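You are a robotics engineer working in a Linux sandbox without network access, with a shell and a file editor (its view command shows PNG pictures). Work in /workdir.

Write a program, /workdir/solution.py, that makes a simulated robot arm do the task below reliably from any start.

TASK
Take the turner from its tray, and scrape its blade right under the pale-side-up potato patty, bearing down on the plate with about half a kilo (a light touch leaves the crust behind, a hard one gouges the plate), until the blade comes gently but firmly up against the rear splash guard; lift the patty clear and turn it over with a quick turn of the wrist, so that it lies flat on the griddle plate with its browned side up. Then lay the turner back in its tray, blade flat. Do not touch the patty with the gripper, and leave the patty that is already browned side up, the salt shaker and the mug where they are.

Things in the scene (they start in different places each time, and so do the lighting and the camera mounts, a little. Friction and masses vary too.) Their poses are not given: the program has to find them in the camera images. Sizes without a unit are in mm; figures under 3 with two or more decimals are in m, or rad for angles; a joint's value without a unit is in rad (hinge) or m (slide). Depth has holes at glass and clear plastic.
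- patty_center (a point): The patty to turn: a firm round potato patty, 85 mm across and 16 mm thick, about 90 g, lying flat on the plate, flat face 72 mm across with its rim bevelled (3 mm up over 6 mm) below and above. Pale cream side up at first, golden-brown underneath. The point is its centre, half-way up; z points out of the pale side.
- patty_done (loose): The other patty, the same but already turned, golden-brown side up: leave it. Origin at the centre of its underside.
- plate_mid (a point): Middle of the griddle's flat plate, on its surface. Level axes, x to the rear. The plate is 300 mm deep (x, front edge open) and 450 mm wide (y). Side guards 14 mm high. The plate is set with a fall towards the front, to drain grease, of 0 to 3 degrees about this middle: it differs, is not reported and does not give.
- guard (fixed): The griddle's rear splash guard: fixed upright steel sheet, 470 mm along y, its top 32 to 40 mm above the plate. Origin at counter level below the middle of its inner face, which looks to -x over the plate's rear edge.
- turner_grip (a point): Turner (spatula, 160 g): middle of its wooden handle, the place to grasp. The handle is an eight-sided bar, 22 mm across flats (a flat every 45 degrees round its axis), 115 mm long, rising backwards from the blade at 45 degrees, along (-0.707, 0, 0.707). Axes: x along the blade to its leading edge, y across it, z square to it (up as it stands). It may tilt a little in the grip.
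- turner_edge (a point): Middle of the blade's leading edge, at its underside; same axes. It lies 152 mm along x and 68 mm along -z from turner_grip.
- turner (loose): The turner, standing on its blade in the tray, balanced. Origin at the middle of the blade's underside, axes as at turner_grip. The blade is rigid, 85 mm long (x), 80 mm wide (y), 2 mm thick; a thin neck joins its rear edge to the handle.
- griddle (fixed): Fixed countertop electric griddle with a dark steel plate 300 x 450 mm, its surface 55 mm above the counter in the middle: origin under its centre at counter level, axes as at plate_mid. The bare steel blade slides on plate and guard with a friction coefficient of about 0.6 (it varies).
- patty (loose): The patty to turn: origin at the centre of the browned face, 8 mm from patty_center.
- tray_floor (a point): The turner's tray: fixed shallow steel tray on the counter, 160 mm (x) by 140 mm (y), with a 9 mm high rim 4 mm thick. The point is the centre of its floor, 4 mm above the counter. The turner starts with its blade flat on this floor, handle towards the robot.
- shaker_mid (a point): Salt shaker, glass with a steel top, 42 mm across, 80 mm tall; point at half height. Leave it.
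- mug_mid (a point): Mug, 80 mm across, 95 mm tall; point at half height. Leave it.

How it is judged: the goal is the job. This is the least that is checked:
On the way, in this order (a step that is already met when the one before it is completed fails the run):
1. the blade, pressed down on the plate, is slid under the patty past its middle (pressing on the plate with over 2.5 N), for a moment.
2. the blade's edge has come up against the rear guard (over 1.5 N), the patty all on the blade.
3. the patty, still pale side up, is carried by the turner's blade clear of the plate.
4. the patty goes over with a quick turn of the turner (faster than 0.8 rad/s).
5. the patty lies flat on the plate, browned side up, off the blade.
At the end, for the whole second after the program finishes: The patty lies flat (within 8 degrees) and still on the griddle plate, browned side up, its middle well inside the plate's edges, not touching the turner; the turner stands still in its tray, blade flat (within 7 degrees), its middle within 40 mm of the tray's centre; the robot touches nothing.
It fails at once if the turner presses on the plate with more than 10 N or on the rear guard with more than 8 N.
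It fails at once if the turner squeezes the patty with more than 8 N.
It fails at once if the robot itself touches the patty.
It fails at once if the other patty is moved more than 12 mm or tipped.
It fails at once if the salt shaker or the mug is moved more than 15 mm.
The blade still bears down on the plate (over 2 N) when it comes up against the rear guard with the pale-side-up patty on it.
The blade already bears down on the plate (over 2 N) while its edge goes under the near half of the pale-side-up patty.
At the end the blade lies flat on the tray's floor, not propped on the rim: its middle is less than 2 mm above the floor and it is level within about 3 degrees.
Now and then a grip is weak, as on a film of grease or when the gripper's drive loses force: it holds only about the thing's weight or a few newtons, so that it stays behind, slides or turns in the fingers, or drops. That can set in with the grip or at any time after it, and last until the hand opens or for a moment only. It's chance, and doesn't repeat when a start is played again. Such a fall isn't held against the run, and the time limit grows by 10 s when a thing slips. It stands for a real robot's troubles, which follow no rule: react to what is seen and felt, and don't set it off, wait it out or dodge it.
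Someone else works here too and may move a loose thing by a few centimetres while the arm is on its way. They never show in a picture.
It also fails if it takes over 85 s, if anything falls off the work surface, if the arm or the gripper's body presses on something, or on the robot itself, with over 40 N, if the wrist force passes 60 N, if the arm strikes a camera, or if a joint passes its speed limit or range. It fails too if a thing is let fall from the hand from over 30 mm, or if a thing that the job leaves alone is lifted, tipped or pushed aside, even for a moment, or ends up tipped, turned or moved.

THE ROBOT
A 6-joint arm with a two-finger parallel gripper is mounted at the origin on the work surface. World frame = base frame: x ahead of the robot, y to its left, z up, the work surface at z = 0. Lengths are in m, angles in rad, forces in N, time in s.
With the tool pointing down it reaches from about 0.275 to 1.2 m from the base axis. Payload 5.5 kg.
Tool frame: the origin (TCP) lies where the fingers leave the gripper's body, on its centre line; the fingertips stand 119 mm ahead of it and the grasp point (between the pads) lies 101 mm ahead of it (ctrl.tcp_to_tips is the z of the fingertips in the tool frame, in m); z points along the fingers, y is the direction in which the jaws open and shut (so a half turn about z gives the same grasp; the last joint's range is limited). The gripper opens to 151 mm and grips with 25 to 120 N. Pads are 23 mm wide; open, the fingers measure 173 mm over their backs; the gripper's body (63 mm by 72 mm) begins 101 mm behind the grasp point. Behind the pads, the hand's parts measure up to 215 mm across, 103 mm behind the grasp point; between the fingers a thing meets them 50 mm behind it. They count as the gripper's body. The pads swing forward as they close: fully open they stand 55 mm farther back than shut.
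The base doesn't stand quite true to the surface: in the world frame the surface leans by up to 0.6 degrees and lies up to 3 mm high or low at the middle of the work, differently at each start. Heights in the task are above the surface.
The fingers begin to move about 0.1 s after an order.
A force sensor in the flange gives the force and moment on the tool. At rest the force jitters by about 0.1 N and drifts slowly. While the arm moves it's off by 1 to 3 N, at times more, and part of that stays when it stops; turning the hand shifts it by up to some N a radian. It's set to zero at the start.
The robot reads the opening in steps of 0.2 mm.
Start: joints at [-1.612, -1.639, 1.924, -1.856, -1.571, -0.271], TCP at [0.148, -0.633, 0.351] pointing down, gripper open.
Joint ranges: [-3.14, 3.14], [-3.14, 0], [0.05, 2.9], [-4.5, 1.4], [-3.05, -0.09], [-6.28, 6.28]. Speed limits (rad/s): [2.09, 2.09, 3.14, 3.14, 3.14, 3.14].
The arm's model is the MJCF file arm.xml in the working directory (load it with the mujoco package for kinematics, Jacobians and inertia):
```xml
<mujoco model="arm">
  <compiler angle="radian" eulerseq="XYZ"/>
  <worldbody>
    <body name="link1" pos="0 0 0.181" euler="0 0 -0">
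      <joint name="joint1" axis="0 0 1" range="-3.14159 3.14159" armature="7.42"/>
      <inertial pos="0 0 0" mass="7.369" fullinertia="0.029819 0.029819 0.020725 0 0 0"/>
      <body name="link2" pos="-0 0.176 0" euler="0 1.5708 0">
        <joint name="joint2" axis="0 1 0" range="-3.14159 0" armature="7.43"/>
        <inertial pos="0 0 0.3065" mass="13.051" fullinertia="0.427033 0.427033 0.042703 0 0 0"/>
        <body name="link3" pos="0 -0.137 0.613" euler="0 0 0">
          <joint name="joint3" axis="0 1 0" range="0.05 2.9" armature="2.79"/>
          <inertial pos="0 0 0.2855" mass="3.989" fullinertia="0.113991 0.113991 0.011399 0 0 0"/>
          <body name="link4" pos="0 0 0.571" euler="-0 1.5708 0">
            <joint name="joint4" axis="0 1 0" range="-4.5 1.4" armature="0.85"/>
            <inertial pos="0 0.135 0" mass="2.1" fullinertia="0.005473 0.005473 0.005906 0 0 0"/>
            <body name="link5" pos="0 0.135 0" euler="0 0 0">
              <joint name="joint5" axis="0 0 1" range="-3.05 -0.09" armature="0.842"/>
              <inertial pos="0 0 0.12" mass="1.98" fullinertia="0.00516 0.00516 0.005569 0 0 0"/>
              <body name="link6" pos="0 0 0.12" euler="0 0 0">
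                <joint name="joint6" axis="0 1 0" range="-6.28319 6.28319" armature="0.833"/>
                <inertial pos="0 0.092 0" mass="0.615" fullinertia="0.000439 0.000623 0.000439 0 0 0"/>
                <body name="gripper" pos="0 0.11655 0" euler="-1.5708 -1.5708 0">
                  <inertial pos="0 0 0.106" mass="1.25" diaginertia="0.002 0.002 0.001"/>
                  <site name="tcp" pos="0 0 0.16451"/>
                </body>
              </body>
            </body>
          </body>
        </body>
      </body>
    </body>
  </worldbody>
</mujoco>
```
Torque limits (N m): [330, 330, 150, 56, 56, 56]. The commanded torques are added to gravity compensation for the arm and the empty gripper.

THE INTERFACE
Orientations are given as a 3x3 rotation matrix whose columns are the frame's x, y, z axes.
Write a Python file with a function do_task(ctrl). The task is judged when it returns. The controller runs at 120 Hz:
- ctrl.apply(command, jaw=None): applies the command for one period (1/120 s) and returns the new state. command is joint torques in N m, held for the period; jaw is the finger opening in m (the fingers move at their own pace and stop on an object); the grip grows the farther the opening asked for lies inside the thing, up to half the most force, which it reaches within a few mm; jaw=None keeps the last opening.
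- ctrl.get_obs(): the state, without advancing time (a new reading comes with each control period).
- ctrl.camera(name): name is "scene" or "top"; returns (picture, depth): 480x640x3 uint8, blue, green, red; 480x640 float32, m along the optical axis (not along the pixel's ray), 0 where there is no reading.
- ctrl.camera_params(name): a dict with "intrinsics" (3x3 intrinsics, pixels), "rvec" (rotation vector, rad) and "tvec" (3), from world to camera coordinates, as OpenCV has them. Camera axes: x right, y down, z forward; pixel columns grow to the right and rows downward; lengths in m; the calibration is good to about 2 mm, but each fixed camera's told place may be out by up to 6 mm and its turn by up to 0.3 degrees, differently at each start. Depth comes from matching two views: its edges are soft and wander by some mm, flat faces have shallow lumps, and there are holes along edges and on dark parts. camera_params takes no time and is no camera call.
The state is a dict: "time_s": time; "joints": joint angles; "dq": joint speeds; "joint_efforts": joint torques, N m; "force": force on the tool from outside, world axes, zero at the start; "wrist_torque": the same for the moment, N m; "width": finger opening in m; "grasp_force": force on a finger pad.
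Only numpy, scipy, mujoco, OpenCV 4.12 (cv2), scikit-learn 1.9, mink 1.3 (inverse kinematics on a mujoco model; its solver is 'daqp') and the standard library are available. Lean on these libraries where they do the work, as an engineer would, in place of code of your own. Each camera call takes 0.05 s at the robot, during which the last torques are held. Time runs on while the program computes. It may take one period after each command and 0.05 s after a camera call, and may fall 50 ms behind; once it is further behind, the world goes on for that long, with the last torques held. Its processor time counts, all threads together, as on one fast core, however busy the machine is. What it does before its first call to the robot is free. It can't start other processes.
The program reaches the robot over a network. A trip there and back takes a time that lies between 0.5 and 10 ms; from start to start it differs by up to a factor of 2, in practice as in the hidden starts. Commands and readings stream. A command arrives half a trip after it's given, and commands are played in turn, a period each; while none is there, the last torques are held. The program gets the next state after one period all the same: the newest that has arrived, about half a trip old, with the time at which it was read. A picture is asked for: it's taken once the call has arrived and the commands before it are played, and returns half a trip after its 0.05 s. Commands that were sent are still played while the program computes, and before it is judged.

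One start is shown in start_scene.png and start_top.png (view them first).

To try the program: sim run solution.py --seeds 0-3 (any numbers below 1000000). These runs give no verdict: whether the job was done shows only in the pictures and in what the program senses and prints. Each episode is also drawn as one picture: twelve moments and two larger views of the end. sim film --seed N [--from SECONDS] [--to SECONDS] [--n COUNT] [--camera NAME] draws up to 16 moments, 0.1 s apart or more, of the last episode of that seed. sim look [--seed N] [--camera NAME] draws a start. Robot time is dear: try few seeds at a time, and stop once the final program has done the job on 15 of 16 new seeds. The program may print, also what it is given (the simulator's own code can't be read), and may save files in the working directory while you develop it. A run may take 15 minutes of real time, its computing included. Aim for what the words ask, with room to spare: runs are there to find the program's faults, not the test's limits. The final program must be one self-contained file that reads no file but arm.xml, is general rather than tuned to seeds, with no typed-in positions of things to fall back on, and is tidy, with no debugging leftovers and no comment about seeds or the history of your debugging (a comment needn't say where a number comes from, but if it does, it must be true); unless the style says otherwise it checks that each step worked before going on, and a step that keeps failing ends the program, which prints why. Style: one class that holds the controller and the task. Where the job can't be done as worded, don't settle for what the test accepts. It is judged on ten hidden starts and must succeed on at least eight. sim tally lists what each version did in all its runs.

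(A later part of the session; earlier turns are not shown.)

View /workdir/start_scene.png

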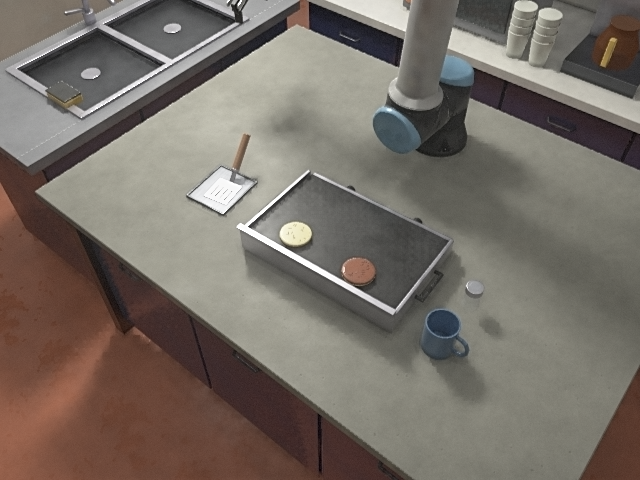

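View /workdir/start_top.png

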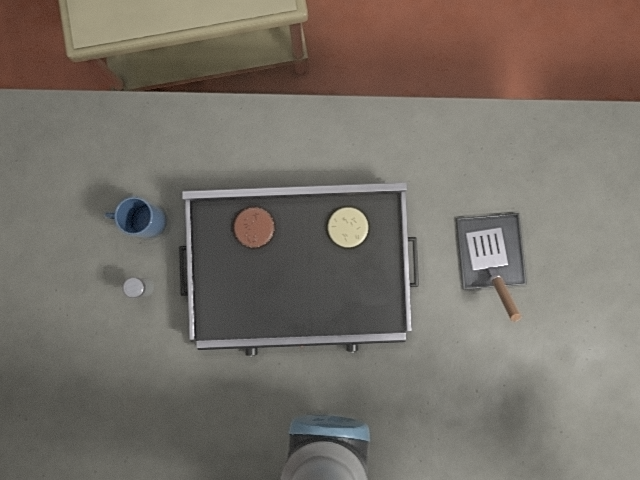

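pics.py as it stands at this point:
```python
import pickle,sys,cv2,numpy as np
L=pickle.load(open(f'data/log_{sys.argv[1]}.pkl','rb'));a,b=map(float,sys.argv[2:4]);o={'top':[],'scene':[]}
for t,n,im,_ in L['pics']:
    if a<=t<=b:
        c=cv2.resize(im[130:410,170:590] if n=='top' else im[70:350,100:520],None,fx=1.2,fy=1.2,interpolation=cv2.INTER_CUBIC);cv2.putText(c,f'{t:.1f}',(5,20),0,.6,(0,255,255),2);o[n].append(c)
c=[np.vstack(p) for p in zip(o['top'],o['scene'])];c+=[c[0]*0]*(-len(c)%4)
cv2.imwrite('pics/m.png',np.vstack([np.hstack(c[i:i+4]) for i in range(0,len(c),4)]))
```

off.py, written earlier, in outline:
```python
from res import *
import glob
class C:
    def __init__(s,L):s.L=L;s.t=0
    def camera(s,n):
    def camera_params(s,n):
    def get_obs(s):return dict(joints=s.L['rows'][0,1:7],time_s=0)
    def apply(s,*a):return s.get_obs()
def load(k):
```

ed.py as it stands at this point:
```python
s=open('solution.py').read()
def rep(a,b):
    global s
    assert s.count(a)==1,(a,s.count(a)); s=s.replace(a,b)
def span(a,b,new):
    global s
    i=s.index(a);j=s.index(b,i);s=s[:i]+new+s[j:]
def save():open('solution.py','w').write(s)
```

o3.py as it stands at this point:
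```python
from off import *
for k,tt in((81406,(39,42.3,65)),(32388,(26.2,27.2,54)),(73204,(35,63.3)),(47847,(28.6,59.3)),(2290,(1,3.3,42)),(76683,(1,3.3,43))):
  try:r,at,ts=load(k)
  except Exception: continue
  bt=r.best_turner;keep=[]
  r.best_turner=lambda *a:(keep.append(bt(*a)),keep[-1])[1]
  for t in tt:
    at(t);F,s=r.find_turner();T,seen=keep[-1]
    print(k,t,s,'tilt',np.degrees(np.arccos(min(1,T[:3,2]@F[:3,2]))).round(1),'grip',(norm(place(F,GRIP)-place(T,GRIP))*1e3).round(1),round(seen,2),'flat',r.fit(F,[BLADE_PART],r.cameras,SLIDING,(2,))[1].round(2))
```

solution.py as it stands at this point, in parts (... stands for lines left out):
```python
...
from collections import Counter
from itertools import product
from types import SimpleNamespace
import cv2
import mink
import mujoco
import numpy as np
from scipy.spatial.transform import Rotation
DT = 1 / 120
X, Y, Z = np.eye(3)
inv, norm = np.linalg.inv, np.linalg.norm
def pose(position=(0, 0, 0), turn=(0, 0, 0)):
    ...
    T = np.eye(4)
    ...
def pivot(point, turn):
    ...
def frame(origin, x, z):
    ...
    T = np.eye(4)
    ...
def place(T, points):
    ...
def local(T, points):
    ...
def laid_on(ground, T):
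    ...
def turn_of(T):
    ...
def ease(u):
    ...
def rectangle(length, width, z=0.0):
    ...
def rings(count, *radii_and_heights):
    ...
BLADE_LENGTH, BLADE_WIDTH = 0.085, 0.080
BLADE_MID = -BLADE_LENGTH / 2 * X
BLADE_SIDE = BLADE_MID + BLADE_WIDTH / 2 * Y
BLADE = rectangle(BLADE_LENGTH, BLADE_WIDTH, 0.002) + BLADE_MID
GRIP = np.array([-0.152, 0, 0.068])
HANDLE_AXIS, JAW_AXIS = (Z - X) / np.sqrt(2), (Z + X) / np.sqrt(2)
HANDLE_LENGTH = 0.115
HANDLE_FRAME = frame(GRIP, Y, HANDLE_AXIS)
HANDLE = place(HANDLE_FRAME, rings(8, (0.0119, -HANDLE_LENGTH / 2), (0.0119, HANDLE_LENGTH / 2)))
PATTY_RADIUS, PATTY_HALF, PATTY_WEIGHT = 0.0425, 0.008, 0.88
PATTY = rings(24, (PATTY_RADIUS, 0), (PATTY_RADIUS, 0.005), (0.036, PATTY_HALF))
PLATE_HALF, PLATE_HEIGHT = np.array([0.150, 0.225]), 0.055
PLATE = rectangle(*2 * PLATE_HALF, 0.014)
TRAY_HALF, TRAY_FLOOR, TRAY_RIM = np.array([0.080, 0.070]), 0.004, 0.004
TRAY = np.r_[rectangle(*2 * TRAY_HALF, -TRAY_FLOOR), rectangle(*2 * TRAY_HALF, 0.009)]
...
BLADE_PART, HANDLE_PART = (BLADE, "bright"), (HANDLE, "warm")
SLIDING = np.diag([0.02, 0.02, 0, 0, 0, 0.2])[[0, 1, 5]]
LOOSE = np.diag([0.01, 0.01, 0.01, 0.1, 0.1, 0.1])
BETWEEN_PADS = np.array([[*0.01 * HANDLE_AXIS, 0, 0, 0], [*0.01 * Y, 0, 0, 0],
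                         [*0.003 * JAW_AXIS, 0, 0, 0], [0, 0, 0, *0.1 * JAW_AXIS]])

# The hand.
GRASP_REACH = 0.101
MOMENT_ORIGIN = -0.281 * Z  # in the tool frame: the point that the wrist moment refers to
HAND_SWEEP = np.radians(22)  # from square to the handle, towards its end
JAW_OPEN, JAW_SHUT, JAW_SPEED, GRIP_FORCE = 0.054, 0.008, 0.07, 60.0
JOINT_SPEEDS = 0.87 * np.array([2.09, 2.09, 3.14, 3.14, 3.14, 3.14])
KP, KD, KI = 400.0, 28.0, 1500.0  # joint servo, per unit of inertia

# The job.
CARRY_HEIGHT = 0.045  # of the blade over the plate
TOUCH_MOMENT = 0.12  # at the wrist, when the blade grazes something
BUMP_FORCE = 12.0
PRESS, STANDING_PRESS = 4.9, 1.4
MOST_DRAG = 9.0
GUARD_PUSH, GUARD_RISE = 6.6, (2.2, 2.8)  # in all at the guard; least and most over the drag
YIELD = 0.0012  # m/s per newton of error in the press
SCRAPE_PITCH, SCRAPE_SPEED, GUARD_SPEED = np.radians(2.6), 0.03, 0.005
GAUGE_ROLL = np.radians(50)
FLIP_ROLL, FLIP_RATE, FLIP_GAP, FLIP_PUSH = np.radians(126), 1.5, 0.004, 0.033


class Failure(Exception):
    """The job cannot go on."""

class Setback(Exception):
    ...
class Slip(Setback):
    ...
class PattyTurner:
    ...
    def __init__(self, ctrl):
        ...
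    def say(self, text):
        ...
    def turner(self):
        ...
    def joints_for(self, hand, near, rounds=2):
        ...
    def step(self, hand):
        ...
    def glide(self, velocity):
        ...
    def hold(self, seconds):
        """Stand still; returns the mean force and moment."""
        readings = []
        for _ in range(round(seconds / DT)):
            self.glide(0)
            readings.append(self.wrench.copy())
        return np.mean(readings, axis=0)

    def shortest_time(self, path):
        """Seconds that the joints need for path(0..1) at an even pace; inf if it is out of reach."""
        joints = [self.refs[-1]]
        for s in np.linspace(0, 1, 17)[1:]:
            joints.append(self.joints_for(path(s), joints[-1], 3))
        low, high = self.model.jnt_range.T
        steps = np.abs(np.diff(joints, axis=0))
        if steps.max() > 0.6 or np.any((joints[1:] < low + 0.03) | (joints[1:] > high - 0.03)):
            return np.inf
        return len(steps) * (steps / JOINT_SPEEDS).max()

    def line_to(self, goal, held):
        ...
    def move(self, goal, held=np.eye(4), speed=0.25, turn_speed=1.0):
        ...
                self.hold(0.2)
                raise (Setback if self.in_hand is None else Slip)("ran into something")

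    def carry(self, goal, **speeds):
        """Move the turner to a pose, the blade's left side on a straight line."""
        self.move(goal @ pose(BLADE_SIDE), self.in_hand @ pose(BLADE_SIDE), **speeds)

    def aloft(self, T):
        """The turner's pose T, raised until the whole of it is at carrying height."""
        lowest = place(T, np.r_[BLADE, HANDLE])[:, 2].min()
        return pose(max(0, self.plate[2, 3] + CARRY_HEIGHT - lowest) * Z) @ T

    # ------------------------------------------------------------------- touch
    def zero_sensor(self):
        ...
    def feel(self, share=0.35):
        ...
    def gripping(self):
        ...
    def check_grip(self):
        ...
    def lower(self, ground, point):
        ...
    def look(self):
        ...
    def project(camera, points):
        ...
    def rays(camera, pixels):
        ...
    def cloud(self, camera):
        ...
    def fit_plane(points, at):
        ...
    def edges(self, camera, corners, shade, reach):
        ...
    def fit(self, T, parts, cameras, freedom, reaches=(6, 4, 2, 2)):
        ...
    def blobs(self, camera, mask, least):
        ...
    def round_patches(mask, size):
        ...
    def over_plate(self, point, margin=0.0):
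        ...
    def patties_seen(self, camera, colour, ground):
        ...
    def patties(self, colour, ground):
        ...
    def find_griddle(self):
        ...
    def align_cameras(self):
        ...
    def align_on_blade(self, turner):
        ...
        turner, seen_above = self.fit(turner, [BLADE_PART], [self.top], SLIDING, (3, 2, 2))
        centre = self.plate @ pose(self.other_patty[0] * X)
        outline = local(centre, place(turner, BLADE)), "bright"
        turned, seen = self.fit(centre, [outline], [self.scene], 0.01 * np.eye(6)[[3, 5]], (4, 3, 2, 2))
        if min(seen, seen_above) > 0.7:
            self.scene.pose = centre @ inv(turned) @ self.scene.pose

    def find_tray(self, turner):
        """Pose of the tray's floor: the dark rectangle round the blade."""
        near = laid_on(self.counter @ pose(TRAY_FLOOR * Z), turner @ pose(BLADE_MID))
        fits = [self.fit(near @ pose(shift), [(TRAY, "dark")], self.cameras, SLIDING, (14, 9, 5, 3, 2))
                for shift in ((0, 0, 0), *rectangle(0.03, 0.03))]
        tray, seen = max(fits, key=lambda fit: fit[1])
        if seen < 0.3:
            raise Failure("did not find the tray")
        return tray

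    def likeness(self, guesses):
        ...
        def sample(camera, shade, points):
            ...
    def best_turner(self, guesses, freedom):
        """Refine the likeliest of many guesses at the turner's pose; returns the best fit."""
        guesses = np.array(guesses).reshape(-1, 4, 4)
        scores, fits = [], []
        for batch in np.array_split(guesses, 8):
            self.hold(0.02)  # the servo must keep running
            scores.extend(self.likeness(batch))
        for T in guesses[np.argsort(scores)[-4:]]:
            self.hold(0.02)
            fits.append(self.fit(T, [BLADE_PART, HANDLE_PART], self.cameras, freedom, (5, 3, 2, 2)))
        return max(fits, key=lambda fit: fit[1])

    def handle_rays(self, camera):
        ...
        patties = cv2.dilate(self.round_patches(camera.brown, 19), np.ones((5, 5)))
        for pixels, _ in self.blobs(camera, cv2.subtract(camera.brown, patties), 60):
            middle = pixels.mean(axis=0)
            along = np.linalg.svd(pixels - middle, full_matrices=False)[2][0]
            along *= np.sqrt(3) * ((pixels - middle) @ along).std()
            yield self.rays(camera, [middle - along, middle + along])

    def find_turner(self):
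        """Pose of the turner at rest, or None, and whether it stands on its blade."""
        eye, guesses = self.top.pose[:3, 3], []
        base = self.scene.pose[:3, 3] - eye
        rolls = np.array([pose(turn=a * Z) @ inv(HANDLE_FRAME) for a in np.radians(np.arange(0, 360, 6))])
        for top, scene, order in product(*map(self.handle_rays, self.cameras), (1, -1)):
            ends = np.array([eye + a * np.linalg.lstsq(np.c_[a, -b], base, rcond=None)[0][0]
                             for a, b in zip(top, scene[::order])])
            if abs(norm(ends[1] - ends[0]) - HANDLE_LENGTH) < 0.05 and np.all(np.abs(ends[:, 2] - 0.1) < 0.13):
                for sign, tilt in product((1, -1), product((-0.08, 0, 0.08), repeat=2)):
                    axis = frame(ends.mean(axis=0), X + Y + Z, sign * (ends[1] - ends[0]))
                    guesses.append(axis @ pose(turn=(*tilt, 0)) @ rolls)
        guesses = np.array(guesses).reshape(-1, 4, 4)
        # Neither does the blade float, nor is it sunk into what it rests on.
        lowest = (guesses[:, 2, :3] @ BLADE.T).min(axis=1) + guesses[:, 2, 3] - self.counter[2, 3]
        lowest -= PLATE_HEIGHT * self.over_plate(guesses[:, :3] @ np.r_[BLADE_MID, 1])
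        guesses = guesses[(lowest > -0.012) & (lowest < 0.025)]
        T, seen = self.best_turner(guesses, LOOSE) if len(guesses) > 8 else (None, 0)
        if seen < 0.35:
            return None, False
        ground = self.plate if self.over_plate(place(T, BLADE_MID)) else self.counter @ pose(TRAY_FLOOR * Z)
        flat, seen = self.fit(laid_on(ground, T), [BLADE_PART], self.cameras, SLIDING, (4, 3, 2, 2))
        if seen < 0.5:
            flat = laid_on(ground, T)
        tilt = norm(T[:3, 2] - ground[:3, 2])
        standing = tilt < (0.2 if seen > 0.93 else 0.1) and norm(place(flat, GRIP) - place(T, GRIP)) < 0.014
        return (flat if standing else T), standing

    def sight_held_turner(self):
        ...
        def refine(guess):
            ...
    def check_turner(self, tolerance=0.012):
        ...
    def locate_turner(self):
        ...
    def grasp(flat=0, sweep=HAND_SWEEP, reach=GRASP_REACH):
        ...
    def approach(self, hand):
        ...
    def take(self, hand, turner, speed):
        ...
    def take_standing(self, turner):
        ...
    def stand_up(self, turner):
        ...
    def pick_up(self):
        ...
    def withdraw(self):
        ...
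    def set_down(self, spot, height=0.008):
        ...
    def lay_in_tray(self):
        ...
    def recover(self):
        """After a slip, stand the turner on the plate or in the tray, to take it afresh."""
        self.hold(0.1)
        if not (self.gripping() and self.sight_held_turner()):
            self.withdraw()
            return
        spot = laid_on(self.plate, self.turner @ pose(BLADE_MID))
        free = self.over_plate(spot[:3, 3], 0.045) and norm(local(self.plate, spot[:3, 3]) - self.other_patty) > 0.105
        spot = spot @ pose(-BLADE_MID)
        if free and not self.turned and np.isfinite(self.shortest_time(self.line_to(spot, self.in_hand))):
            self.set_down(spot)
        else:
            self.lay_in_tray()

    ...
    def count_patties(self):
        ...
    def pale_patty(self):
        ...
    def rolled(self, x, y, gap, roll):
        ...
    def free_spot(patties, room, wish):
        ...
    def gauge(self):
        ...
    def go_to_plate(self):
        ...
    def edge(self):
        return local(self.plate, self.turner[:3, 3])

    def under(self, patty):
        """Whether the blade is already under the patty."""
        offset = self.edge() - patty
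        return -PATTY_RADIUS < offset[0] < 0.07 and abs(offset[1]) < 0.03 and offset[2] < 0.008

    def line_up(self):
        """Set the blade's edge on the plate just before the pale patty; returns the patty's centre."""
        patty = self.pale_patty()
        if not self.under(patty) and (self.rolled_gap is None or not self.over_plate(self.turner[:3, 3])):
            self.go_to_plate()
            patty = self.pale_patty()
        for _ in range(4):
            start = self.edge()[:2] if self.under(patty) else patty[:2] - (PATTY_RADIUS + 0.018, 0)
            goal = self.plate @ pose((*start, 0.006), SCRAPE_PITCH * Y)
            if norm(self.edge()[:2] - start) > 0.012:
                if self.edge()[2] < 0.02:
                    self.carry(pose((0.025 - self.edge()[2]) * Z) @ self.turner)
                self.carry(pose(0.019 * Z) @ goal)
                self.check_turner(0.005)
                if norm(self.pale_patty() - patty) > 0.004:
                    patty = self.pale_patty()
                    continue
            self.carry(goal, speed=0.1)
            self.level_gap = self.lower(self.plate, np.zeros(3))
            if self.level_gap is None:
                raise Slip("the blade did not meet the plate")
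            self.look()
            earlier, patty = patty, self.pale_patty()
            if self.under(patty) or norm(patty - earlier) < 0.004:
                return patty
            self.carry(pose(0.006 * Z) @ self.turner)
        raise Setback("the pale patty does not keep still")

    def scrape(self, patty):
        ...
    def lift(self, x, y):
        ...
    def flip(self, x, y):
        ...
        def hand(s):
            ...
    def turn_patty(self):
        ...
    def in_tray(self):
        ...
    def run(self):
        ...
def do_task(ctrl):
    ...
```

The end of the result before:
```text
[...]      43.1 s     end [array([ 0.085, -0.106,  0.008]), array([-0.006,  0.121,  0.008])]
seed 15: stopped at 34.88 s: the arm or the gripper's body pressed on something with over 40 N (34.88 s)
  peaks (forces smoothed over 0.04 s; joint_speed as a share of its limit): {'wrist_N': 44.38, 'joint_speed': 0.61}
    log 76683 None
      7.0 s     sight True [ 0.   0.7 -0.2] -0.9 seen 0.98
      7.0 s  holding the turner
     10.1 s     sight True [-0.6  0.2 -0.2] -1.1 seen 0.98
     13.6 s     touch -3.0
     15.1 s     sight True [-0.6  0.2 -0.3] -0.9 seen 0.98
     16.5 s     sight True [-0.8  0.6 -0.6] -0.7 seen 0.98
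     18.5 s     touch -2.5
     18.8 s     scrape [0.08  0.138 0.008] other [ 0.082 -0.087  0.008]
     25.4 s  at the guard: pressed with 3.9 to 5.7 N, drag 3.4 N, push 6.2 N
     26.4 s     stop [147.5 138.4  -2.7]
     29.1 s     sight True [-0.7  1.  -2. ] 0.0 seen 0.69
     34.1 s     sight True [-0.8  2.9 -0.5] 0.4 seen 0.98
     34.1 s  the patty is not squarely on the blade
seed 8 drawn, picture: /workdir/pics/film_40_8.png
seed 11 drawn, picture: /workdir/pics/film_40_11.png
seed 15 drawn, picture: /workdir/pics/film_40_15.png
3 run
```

```bash
cd /workdir; python pics.py 2290 50 71; python - <<'E'
from off import *
for f in glob.glob('data/log_*'):
    L=pickle.load(open(f,'rb'));r=L['rows'];i=r[:,3].argmax();print(f,L['plate'][:2,3],np.degrees(turn_of(L['plate']))[2].round(1),r[i,:7],'t0pics',L['pics'][0][0])
L=pickle.load(open('data/log_76683.pkl','rb'));r=L['rows']
for x in r[-100::6]:print(x[:7],local(L['plate'],(fk(x[1:7])@L['in_hand'])[:3,3])*1e3,x[25:28],x[19:25])
E
```

View /workdir/pics/m.png

View /workdir/pics/film_40_15.png

```text
data/log_76683.pkl [0.58 0.07] -5.2 [34.88 -1.32 -1.91  2.66 -1.08 -0.98 -0.61] t0pics 0.1083
data/log_73204.pkl [0.55 0.04] -5.3 [13.03 -0.89 -2.39  2.61 -1.69 -1.07  0.05] t0pics 0.475
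data/log_81406.pkl [0.6  0.07] -2.8 [13.74 -0.66 -2.2   2.57 -1.92 -1.07  0.26] t0pics 6.9833
data/log_47847.pkl [0.6  0.02] -4.2 [13.36 -0.79 -2.18  2.57 -1.91 -1.05  0.14] t0pics 16.0417
data/log_87283.pkl [0.56 0.08] -3.8 [13.77 -0.76 -2.4   2.65 -1.8  -1.04  0.16] t0pics 0.1083
data/log_32388.pkl [0.6  0.03] 3.1 [42.78 -0.1  -1.97  2.64 -2.6  -1.91  0.56] t0pics 9.85
data/log_2290.pkl [0.57 0.08] 3.2 [40.51 -0.12 -2.12  2.64 -2.44 -1.78  0.58] t0pics 44.8667
[34.   -1.19 -1.61  2.47 -1.2  -0.85 -0.6 ] [ 12.4  -30.81  29.41] [-2.14 -2.07  1.71] [-0.32 -0.3  -0.17  0.32  0.22 -0.14]
[34.05 -1.19 -1.61  2.47 -1.2  -0.85 -0.6 ] [ 12.42 -30.84  29.42] [-2.05 -2.06  1.81] [-0.28  0.49 -0.19  0.37  0.17 -0.16]
[34.1  -1.19 -1.61  2.47 -1.2  -0.85 -0.6 ] [ 12.39 -30.83  29.41] [-2.1  -2.5   2.08] [-0.14  0.31 -0.28  0.33  0.14 -0.12]
[34.2  -1.19 -1.61  2.47 -1.2  -0.85 -0.6 ] [ 12.25 -30.72  29.38] [-1.35 -2.61  1.75] [-0.66 -6.46  1.9   0.51  0.01 -0.04]
[34.25 -1.19 -1.61  2.47 -1.2  -0.85 -0.6 ] [ 11.74 -30.21  29.36] [-1.52 -2.98  1.6 ] [ -1.14 -11.34   4.41   0.77  -0.35  -0.06]
[34.3  -1.19 -1.61  2.47 -1.2  -0.85 -0.6 ] [ 10.2  -28.66  29.3 ] [-0.69 -4.05  1.79] [ -2.93 -15.38   6.76   1.04  -0.62  -0.07]
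[34.35 -1.19 -1.62  2.48 -1.2  -0.85 -0.6 ] [  7.28 -25.72  29.17] [ 0.03 -3.43  2.26] [ -3.96 -18.59   6.88   1.17  -0.76  -0.16]
[34.4  -1.2  -1.64  2.49 -1.2  -0.86 -0.6 ] [  2.8  -21.26  28.98] [-0.61 -4.28  2.04] [ -4.37 -20.41   7.25   1.23  -0.76  -0.09]
[34.45 -1.2  -1.65  2.5  -1.19 -0.86 -0.6 ] [ -3.23 -15.25  28.72] [-1.54 -4.12  1.81] [ -5.12 -20.     7.09   1.37  -0.82  -0.15]
[34.5  -1.21 -1.67  2.52 -1.19 -0.87 -0.6 ] [-10.7   -7.81  28.38] [-2.16 -3.29  1.66] [ -4.94 -20.03   5.61   1.49  -0.74  -0.16]
[34.55 -1.22 -1.7   2.54 -1.18 -0.88 -0.6 ] [-19.32   0.78  28.  ] [-0.76 -3.44  1.5 ] [ -5.72 -17.29   4.45   1.48  -0.73  -0.24]
[34.6  -1.23 -1.73  2.56 -1.17 -0.89 -0.6 ] [-28.8   10.21  27.59] [-1.15 -3.23  3.29] [ -5.19 -14.89   2.79   1.44  -0.62  -0.26]
[34.65 -1.25 -1.76  2.58 -1.15 -0.91 -0.6 ] [-38.72  20.1   27.14] [-3.22 -2.81  2.  ] [ -5.5  -11.09   0.64   1.38  -0.47  -0.29]
[34.7  -1.26 -1.8   2.6  -1.14 -0.92 -0.6 ] [-48.66  30.01  26.71] [-2.44 -3.1   2.07] [-4.24 -5.84 -0.84  1.15 -0.24 -0.22]
[34.75 -1.28 -1.83  2.62 -1.12 -0.94 -0.6 ] [-58.25  39.56  26.28] [-2.5  -3.06  1.09] [-3.35 -0.2  -3.05  0.75  0.07 -0.27]
[34.8  -1.29 -1.87  2.64 -1.1  -0.96 -0.6 ] [-67.06  48.33  25.87] [-1.87 -1.81  1.96] [-0.95  6.95 -4.47  0.27  0.4  -0.16]
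[34.85 -1.31 -1.9   2.66 -1.08 -0.97 -0.61] [-74.76  55.98  25.51] [-1.8  -0.58  3.02] [ 2.12 13.38 -5.55 -0.24  0.78 -0.13]
```

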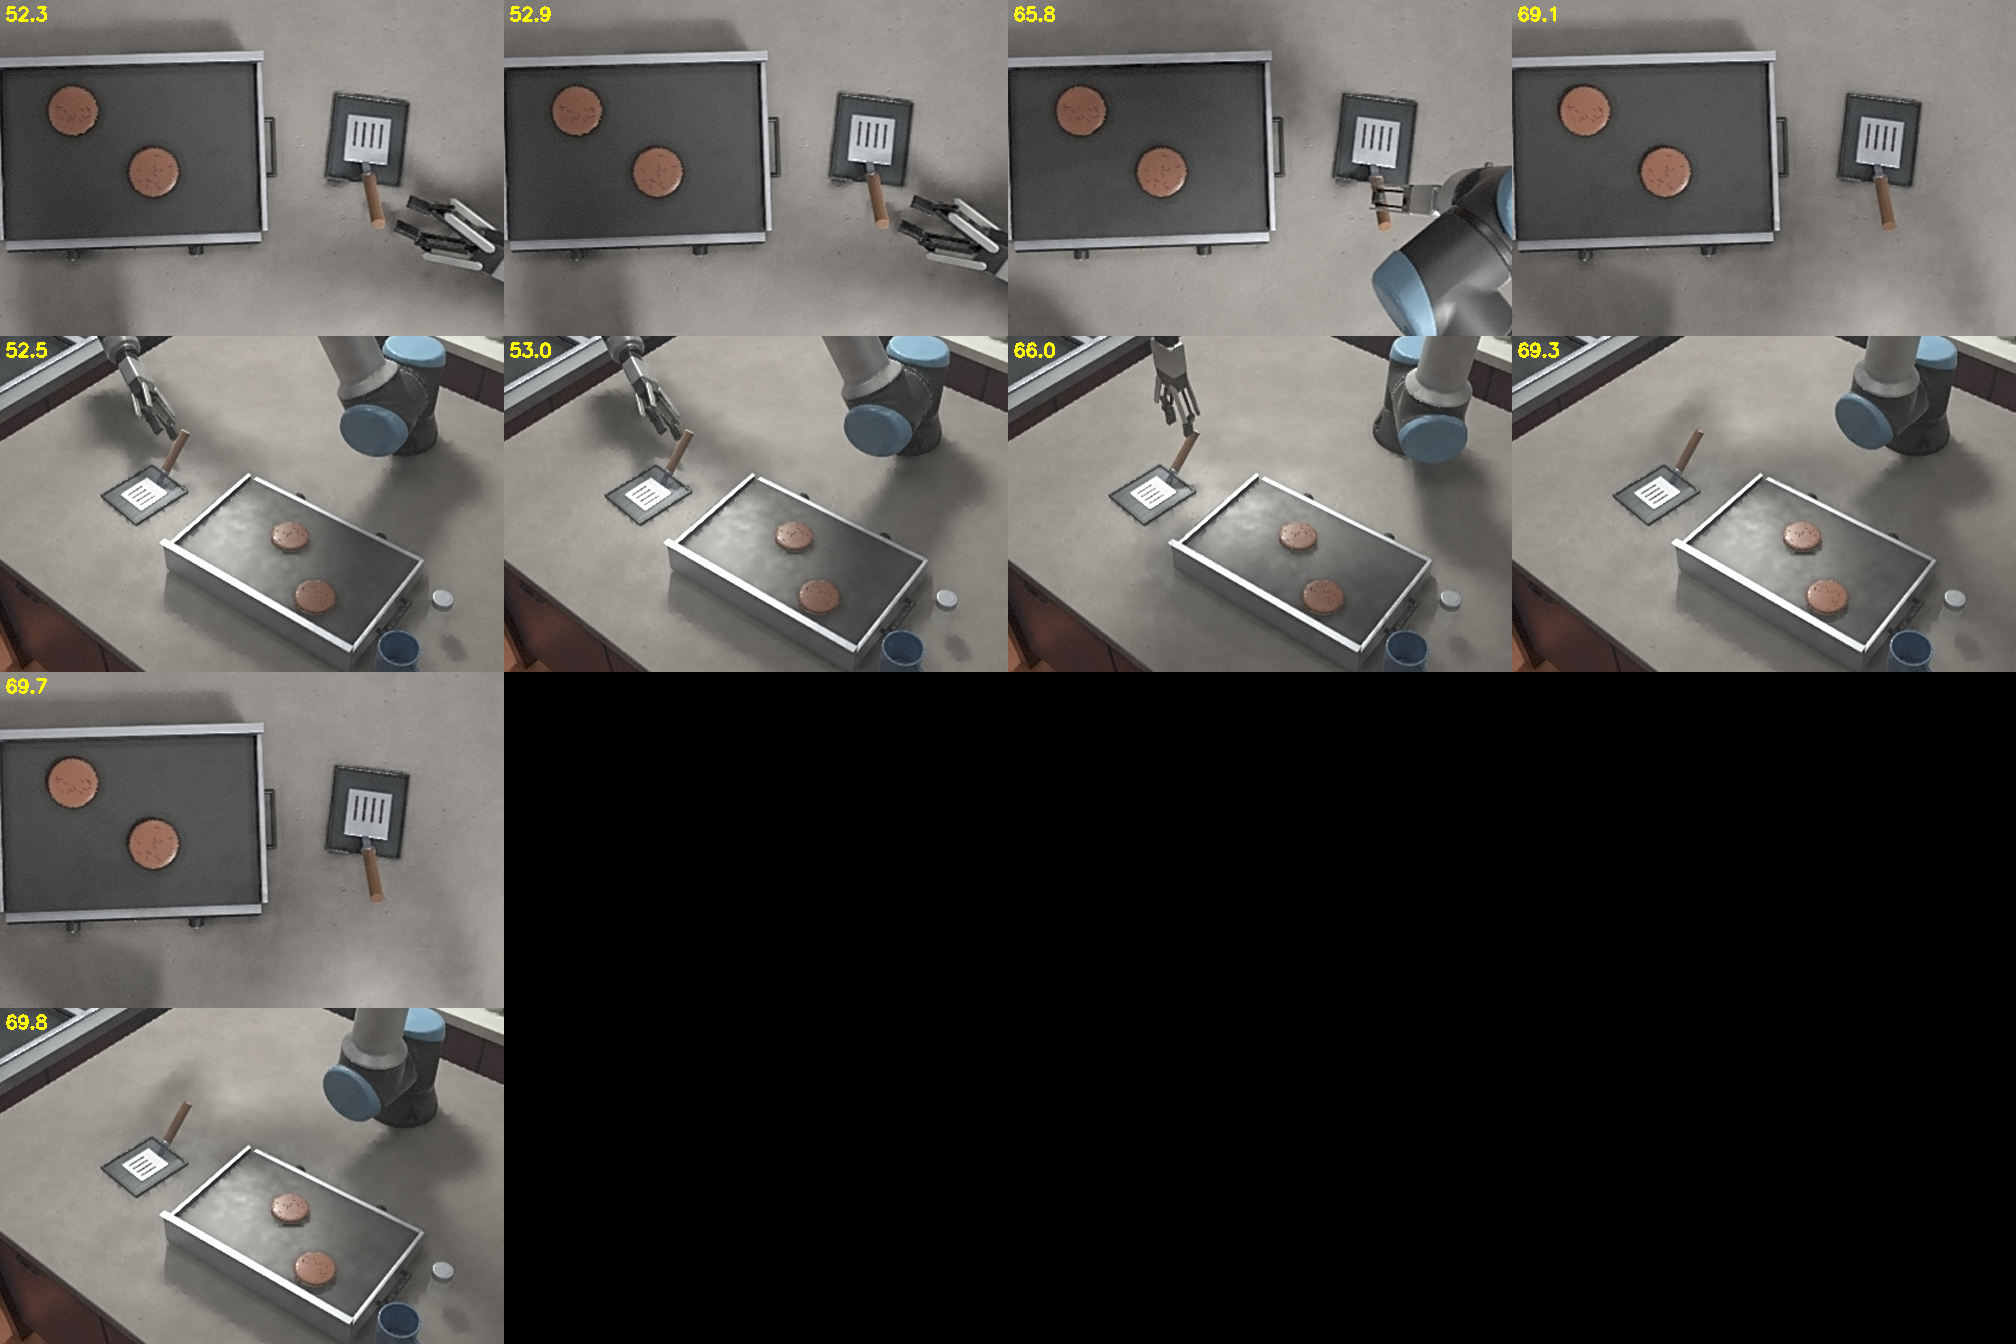

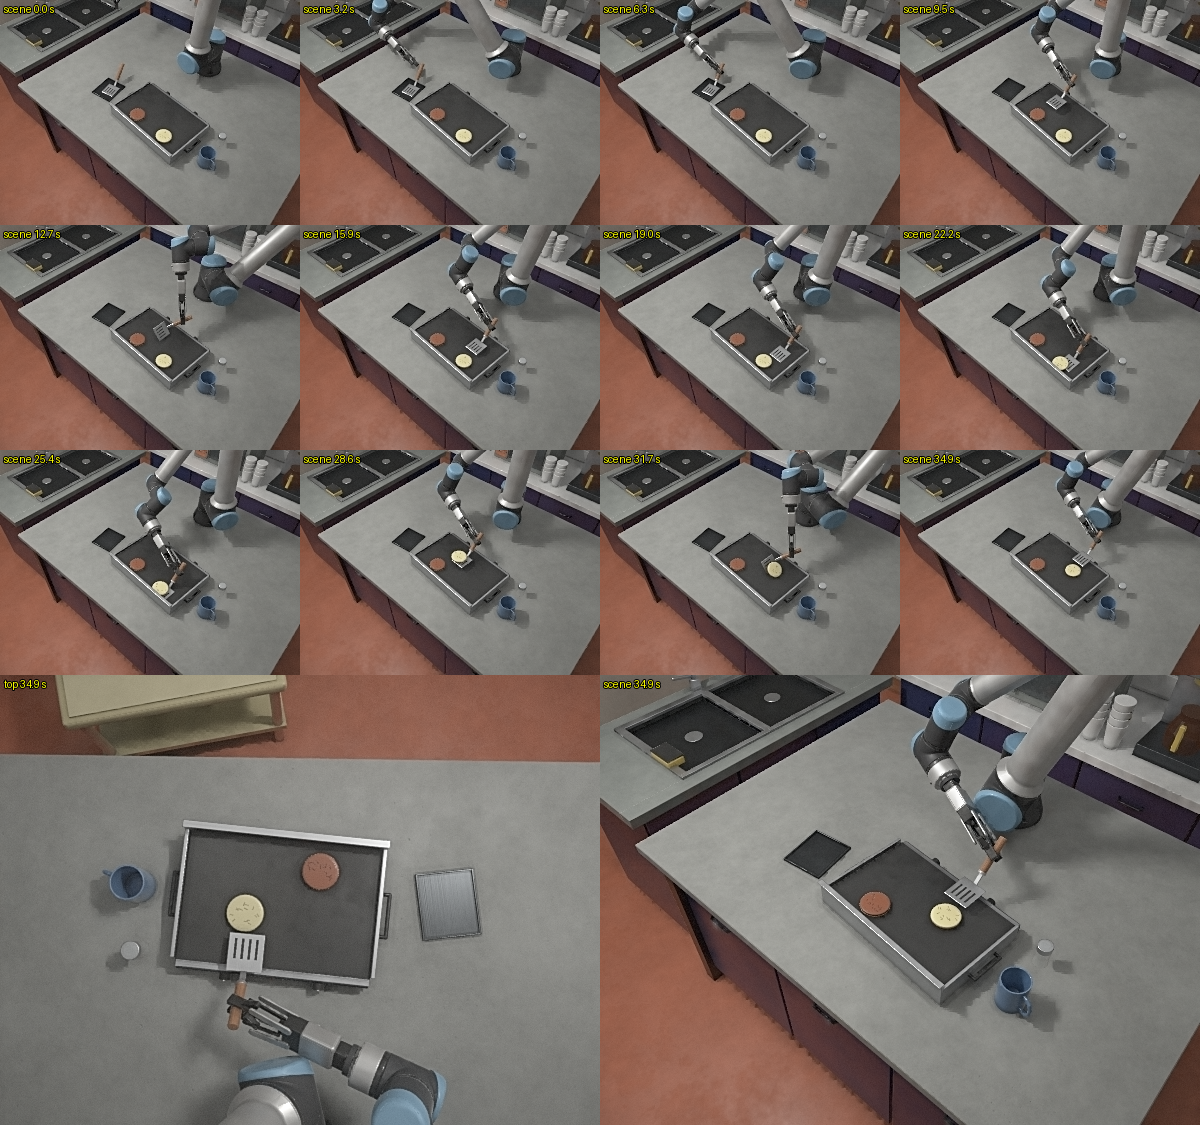

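```bash
cd /workdir; cat > o4.py <<'E'
from off import *
def clear(q,H):
    p=local(pose(.181*Z,q[0]*Z),place(H,np.outer(np.linspace(-.28,.02,16),Z)))
    return np.hypot(np.maximum(p[:,1]-.27,0),np.maximum(np.hypot(p[:,0],p[:,2])-.08,0)).min()
for f in glob.glob('data/log_*'):
    r=pickle.load(open(f,'rb'))['rows'];r=r[::-6];c=np.array([clear(q,fk(q)) for q in r[:,1:7]]);n=r[:,0]<33;print(f,c.min().round(3),r[c.argmin(),0],c[n].min().round(3),r[n][c[n].argmin(),0])
r,at,ts=load(76683);q0=np.array([-1.19,-1.61,2.47,-1.2,-.85,-.6])
for sw in(22,15,10):
 G=r.grasp(0,np.radians(sw));print(sw)
 for px,py,yw in((.58,.05,0),(.545,.09,-6),(.545,.09,6),(.545,0,-6)):
  r.plate=pose((px,py,.055),np.radians(yw)*Z);o=[]
  for T in[r.plate@pose((x,y,0),.02*Y)@pose(turn=a*Z) for x,y,a in((.008,.115,0),(-.03,.115,0),(-.03,.115,.2),(-.09,.11,.35),(-.1,-.03,0),(-.1,-.03,.2))]+[r.rolled(x,y,0,a) for x,y in((-.045,0),(-.045,-.08)) for a in(0,.45,.87)]+[r.rolled(.0,.02,0,a) for a in(0,.45,.9)]:
    q=r.joints_for(T@G,q0,30);o.append(clear(q,T@G))
  print('  ',px,py,yw,(np.array(o)*1e3).round())
E
python o4.py
```

```text
data/log_76683.pkl 0.022 34.875 0.133 10.4667
data/log_73204.pkl 0.093 13.7417 0.093 13.7417
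data/log_81406.pkl 0.151 14.625 0.151 14.625
data/log_47847.pkl 0.15 21.9667 0.15 21.9667
data/log_87283.pkl 0.094 14.525 0.094 14.525
data/log_32388.pkl 0.177 14.1 0.177 14.1
data/log_2290.pkl 0.132 24.2 0.132 24.2
22
   0.58 0.05 0 [142.  91. 136. 102.  38. 109. 156. 148. 183. 199. 179. 188. 203. 204. 255.]
   0.545 0.09 -6 [ 79.  22.  85.  46.   0.   1.  71.  75. 144.  92.  81. 113. 125. 140. 229.]
   0.545 0.09 6 [105.  56. 101.  72.  20.  97. 131. 116. 140. 183. 155. 154. 174. 170. 213.]
   0.545 0 -6 [ 91.  40.  89.  52.   0.  70. 108.  96. 126. 156. 130. 133. 154. 153. 204.]
15
   0.58 0.05 0 [160. 111. 153. 122.  60. 130. 174. 164. 191. 218. 197. 202. 219. 217. 257.]
   0.545 0.09 -6 [106.  52. 105.  61.   0.  21.  89.  90. 143. 111.  98. 124. 142. 153. 223.]
   0.545 0.09 6 [124.  76. 119.  94.  45. 118. 150. 134. 152. 202. 175. 171. 192. 184. 218.]
   0.545 0 -6 [111.  63. 105.  74.  17.  92. 127. 113. 137. 175. 150. 151. 171. 167. 208.]
10
   0.58 0.05 0 [172. 124. 165. 137.  75. 144. 187. 176. 198. 231. 209. 212. 231. 227. 261.]
   0.545 0.09 -6 [123.  72. 117.  72.   0.  38.  99. 101. 146. 125. 111. 132. 153. 161. 222.]
   0.545 0.09 6 [135.  89. 132. 110.  62. 133. 164. 147. 161. 215. 188. 184. 205. 195. 223.]
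   0.545 0 -6 [125.  77. 117.  90.  35. 107. 141. 126. 146. 189. 164. 163. 184. 178. 212.]
```

```bash
cd /workdir; python - <<'E'
from ed import *
rep("KP, KD, KI =","""HAND_SPINE = np.outer(np.linspace(-0.28, 0.02, 16), Z)
SHOULDER_LENGTH, SHOULDER_RADIUS, SHOULDER_ROOM = 0.27, 0.08, 0.055  # room: for the hand's spine
KP, KD, KI =""")
rep('''    def shortest_time(''','''    def near_shoulder(self, hand, joints):
        """Whether the hand comes close to the shoulder's housing, which juts out from the base."""
        x, y, z = local(pose(self.model.body("link1").pos, joints[0] * Z), place(hand, HAND_SPINE)).T
        outside = np.maximum([y - SHOULDER_LENGTH, np.hypot(x, z) - SHOULDER_RADIUS], 0)
        return norm(outside, axis=0).min() < SHOULDER_ROOM

    def shortest_time(''')
rep("""            joints.append(self.joints_for(path(s), joints[-1], 3))
""","""            hand = path(s)
            joints.append(self.joints_for(hand, joints[-1], 3))
            if self.near_shoulder(hand, joints[-1]):
                return np.inf
""")
rep('''    def aloft(''','''    def can_carry(self, goal):
        """Whether the turner can be taken to a pose, with a little to spare towards the base."""
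        return np.isfinite(self.shortest_time(self.line_to(pose(-0.01 * X) @ goal, self.in_hand)))

    def aloft(''')
rep("np.isfinite(self.shortest_time(self.line_to(spot, self.in_hand))):","self.can_carry(spot):")
rep('''    def line_up(''','''    def push_back(self, patty):
        """Push a patty that lies too near the robot towards the rear, the hand swung outwards."""
        for yaw in (0.15, 0.3, 0.45, 0.6):
            behind = self.plate @ pose((*patty[:2], 0.006), yaw * Z) @ pose(-RUN_UP * X, SCRAPE_PITCH * Y)
            if self.can_carry(pose(0.019 * Z) @ behind):
                break
        else:
            raise Failure("the pale patty lies too near the robot")
        self.say("pushing the patty to where it can be scraped")
        self.carry(pose(0.019 * Z) @ behind)
        self.carry(behind, speed=0.1)
        way = self.plate[:3, :3] @ (1, np.tan(yaw / 2), 0)
        self.carry(pose((0.09 - patty[0]) * way) @ behind, speed=0.07)
        self.carry(pose(0.019 * Z - 0.03 * way) @ self.turner, speed=0.1)

    def line_up(''')
rep("patty[:2] - (PATTY_RADIUS + 0.018, 0)","patty[:2] - (RUN_UP, 0)")
rep("GAUGE_ROLL =","RUN_UP = PATTY_RADIUS + 0.018  # from where the edge is set down to the patty's centre\nGAUGE_ROLL =")
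rep("""                self.carry(pose(0.019 * Z) @ goal)
""","""                if self.can_carry(pose(0.019 * Z) @ goal):
                    self.carry(pose(0.019 * Z) @ goal)
                else:
                    self.push_back(patty)
""")
rep("if norm(self.edge()[:2] - start) > 0.012:","if norm(self.turner[:3, 3] - goal[:3, 3]) > 0.012:")
span("    def find_turner","        eye, guesses = self.top",'''    def find_standing_turner(self):
        """Pose of the turner if it is plainly seen standing in the tray or on the plate, else None."""
        eye = self.top.pose[:3, 3]
        heights = GRIP[2] + np.array([-0.5, 0.5]) * HANDLE_LENGTH * HANDLE_AXIS[2]
        for rays, ground, order in product(self.handle_rays(self.top), (self.tray_level, self.plate), (1, -1)):
            ranges = (heights - local(ground, eye)[2]) / (rays[::order] @ ground[:3, 2])
            low, high = eye + rays[::order] * ranges[:, None]
            T = frame((low + high) / 2, low - high, ground[:3, 2]) @ pose(-GRIP)
            T, blade = self.fit(T, [BLADE_PART], self.cameras, SLIDING, (7, 5, 3, 2, 2))
            if blade > 0.9 and self.fit(T, [HANDLE_PART], self.cameras, 0.1 * LOOSE[:3], (3, 2))[1] > 0.5:
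                return T
        return None

    def find_turner(self):
        """Pose of the turner at rest, or None, and whether it stands on its blade."""
        if (T := self.find_standing_turner()) is not None:
            return T, True
        # Triangulate the handle's ends, and try the blade all round it.
''')
rep("else self.counter @ pose(TRAY_FLOOR * Z)","else self.tray_level");rep("laid_on(self.counter @ pose(TRAY_FLOOR * Z),","laid_on(self.tray_level,")
rep("    def find_tray(","    @property\n    def tray_level(self):\n        return self.counter @ pose(TRAY_FLOOR * Z)\n\n    def find_tray(")
rep("freedom, (5, 3, 2, 2)))","freedom, (6, 5, 4, 3, 2, 2)))")
save()
E
cat > o3.py <<'E'
from off import *
for k,tt in((81406,(39,42.3,46.1,65)),(32388,(26.2,27.2,54)),(73204,(1,3.3,43)),(47847,(28.6,59.3)),(2290,(52.3,52.9,65.8,69.1,69.7,84.4)),(76683,(1,3.3)),(87283,(1,3.3,37.5))):
  r,at,ts=load(k)
  for t in tt:
    at(t);S=r.find_standing_turner();r.find_standing_turner=lambda:None;F,s=r.find_turner();del r.find_standing_turner;print(k,t,S is not None,s)
for i in range(6):
    d=pickle.load(open(f'data/s{i}.pkl','rb'));r,_,_=load(2290);c=r.ctrl;c.camera=lambda n:d[n][1];c.camera_params=lambda n:d[n+'_p'];r=PattyTurner(c);r.hold=lambda s:0
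    r.look();r.find_griddle();r.align_cameras();print(i,r.find_standing_turner() is not None)
E
python o3.py | paste - - - -; sed -i '1s/.*/FAULT={32388:(26.9,.12,.023),81406:(29.3,.4,.024)}/' f.py
cat solution.py e3.py f.py log.py > t.py; sim run t.py --seeds 9,13,15 > o.txt; cat o.txt | grep -v -E "printed|turner None T|^ +[0-4]\.[0-9] s"
```

```text
81406 39 False False	81406 42.3 False False	81406 46.1 False False	81406 65 True True
32388 26.2 False True	32388 27.2 False True	32388 54 True True	73204 1 True True
73204 3.3 True True	73204 43 True True	47847 28.6 True True	47847 59.3 True True
2290 52.3 True True	2290 52.9 True True	2290 65.8 False False	2290 69.1 False True
2290 69.7 True True	2290 84.4 True True	76683 1 True True	76683 3.3 True True
87283 1 True True	87283 3.3 True True	87283 37.5 False False	0 True
1 True	2 True	3 True	4 True
5 True			
seed 9: ran (55.33 s, 0.06 s of it while the program computed)
  peaks (forces smoothed over 0.04 s; joint_speed as a share of its limit): {'wrist_N': 7.41, 'joint_speed': 0.88}
    log 32388 (26.9, 0.12, 0.023)
      6.5 s     sight True [2.2 0.3 0.8] -1.4 seen 1.00
      6.5 s  holding the turner
      9.4 s     sight True [2.9 0.2 1.3] -0.8 seen 0.98
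     12.9 s     touch -3.6
     14.4 s     sight True [2.9 0.4 1.5] -1.0 seen 0.98
     15.4 s     sight True [2.7 0.3 1.3] -0.9 seen 1.00
     17.1 s     touch -0.0
     17.4 s     scrape [ 0.069 -0.09   0.008] other [0.07  0.098 0.008]
     24.5 s  at the guard: pressed with 3.9 to 5.4 N, drag 3.2 N, push 6.4 N
     25.5 s     stop [147.5 -89.8  -0.4]
     27.8 s     sight True [ 1.7 -1.4 -1.9] -1.9 seen 0.70
     27.8 s  the turner has moved 4 mm and 2 degrees in the fingers
     28.2 s     sight True [ 1.7 -1.6 -2.4] -2.0 seen 0.68
     30.0 s     touch 1.0
     32.4 s     turner (array([  9.2, 216.7,  49.7]), array([-0.1, -1.9, -1.6])) True
     33.3 s     turner (array([  9.2, 216.7,  49.7]), array([-0.1, -1.9, -1.7])) True
     36.5 s     sight True [2.2 0.4 0.4] -0.7 seen 0.68
     36.5 s  holding the turner
     38.2 s     touch -0.8
     40.3 s     sight True [2.5 0.6 0.3] -0.5 seen 0.68
     43.2 s  turned the wrist at 1.3 rad/s
     46.5 s  the patty lies browned side up, (-38, -32) mm from the plate's middle
     46.8 s     sight True [3.2 5.  2.2] 0.9 seen 0.98
     48.7 s     sight True [2.6 5.5 1.6] 1.1 seen 0.86
     49.7 s     sight True [2.6 5.3 2.2] 0.6 seen 1.00
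     51.7 s     touch -0.3
     53.8 s     turner (array([-0.1,  0.6,  0. ]), array([0. , 0. , 1.5])) True
     53.8 s  done: the turner stands in its tray
     53.8 s     end [array([0.07 , 0.098, 0.008]), array([-0.038, -0.032,  0.008])]
seed 13: ran (43.86 s, 0.06 s of it while the program computed)
  peaks (forces smoothed over 0.04 s; joint_speed as a share of its limit): {'wrist_N': 7.11, 'joint_speed': 0.88}
    log 81406 (29.3, 0.4, 0.024)
      6.5 s     sight True [1.6 0.5 1. ] -1.1 seen 1.00
      6.5 s  holding the turner
      9.8 s     sight True [1.3 0.1 0.4] -0.8 seen 1.00
     13.1 s     touch -1.9
     14.7 s     sight True [1.3 0.2 0.5] -0.7 seen 1.00
     16.0 s     sight True [ 1.3 -0.1  0.3] -0.5 seen 1.00
     17.8 s     touch -0.2
     18.0 s     scrape [0.09  0.114 0.008] other [ 0.071 -0.102  0.008]
     24.3 s  at the guard: pressed with 3.9 to 5.6 N, drag 3.4 N, push 6.3 N
     25.4 s     stop [147.4 114.4  -1.1]
     27.7 s     sight True [1.1 0.6 0.1] -0.4 seen 0.77
     30.5 s  turned the wrist at 1.5 rad/s
     33.7 s  the patty lies browned side up, (38, 118) mm from the plate's middle
     34.2 s     sight True [ 2.4 23.3  0.6] 6.8 seen 1.00
     34.2 s  the turner has moved 23 mm and 7 degrees in the fingers
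     34.6 s     sight True [ 2.4 23.3  0.8] 6.8 seen 1.00
     37.5 s     sight True [ 2.2 24.3  1.6] 6.7 seen 0.90
     38.5 s     sight True [ 2.5 24.1  1.7] 6.3 seen 1.00
     40.2 s     touch 2.3
     42.3 s     turner (array([-0.8, -0.2,  0. ]), array([-0. , -0. ,  1.6])) True
     42.3 s  done: the turner stands in its tray
     42.3 s     end [array([ 0.071, -0.102,  0.008]), array([0.038, 0.118, 0.008])]
seed 15: ran (68.53 s, 0.07 s of it while the program computed)
  peaks (forces smoothed over 0.04 s; joint_speed as a share of its limit): {'wrist_N': 7.45, 'joint_speed': 0.87}
    log 76683 None
      6.5 s     sight True [-0.   0.8  0.2] -1.0 seen 0.99
      6.5 s  holding the turner
      9.6 s     sight True [-0.6  0.1 -0.2] -1.1 seen 0.98
     13.0 s     touch -3.1
     14.6 s     sight True [-0.7  0.2 -0.3] -0.9 seen 0.98
     16.0 s     sight True [-0.9  0.6 -0.6] -0.7 seen 0.98
     18.0 s     touch -2.5
     18.3 s     scrape [0.08  0.138 0.008] other [ 0.082 -0.087  0.008]
     24.9 s  at the guard: pressed with 3.9 to 5.6 N, drag 3.4 N, push 6.2 N
     26.0 s     stop [147.4 138.4  -2.7]
     28.6 s     sight True [-0.8  0.9 -1.9] 0.0 seen 0.69
     33.6 s     sight True [-0.8  2.8 -0.6] 0.4 seen 0.98
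     33.6 s  the patty is not squarely on the blade
     33.6 s  pushing the patty to where it can be scraped
     38.4 s     sight True [-0.3  3.7 -1.1] 0.9 seen 0.97
     39.4 s     sight True [-0.9  3.  -0.7] 0.6 seen 0.98
     41.4 s     touch -2.4
     41.6 s     scrape [0.069 0.1   0.008] other [ 0.083 -0.087  0.008]
     48.6 s  at the guard: pressed with 4.0 to 5.7 N, drag 3.5 N, push 6.4 N
     49.6 s     stop [147.6 100.1  -2.6]
     52.1 s     sight True [-1.   2.9 -2.4] 0.7 seen 0.74
     55.1 s  turned the wrist at 1.3 rad/s
     58.8 s  the patty lies browned side up, (-33, 102) mm from the plate's middle
     59.1 s     sight True [-0.8  6.9 -0.4] 2.0 seen 0.98
     62.0 s     sight True [ 0.1  6.5 -2.2] 2.3 seen 0.66
     63.0 s     sight True [-0.3  7.5  0.5] 2.0 seen 0.98
     64.9 s     touch 0.4
     67.0 s     turner (array([ 0. , -0.7, -0. ]), array([ 0. , -0. ,  0.9])) True
     67.0 s  done: the turner stands in its tray
     67.0 s     end [array([ 0.083, -0.087,  0.008]), array([-0.033,  0.102,  0.008])]
seed 9 drawn, picture: /workdir/pics/film_43_9.png
seed 13 drawn, picture: /workdir/pics/film_43_13.png
seed 15 drawn, picture: /workdir/pics/film_43_15.png
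3 run
```

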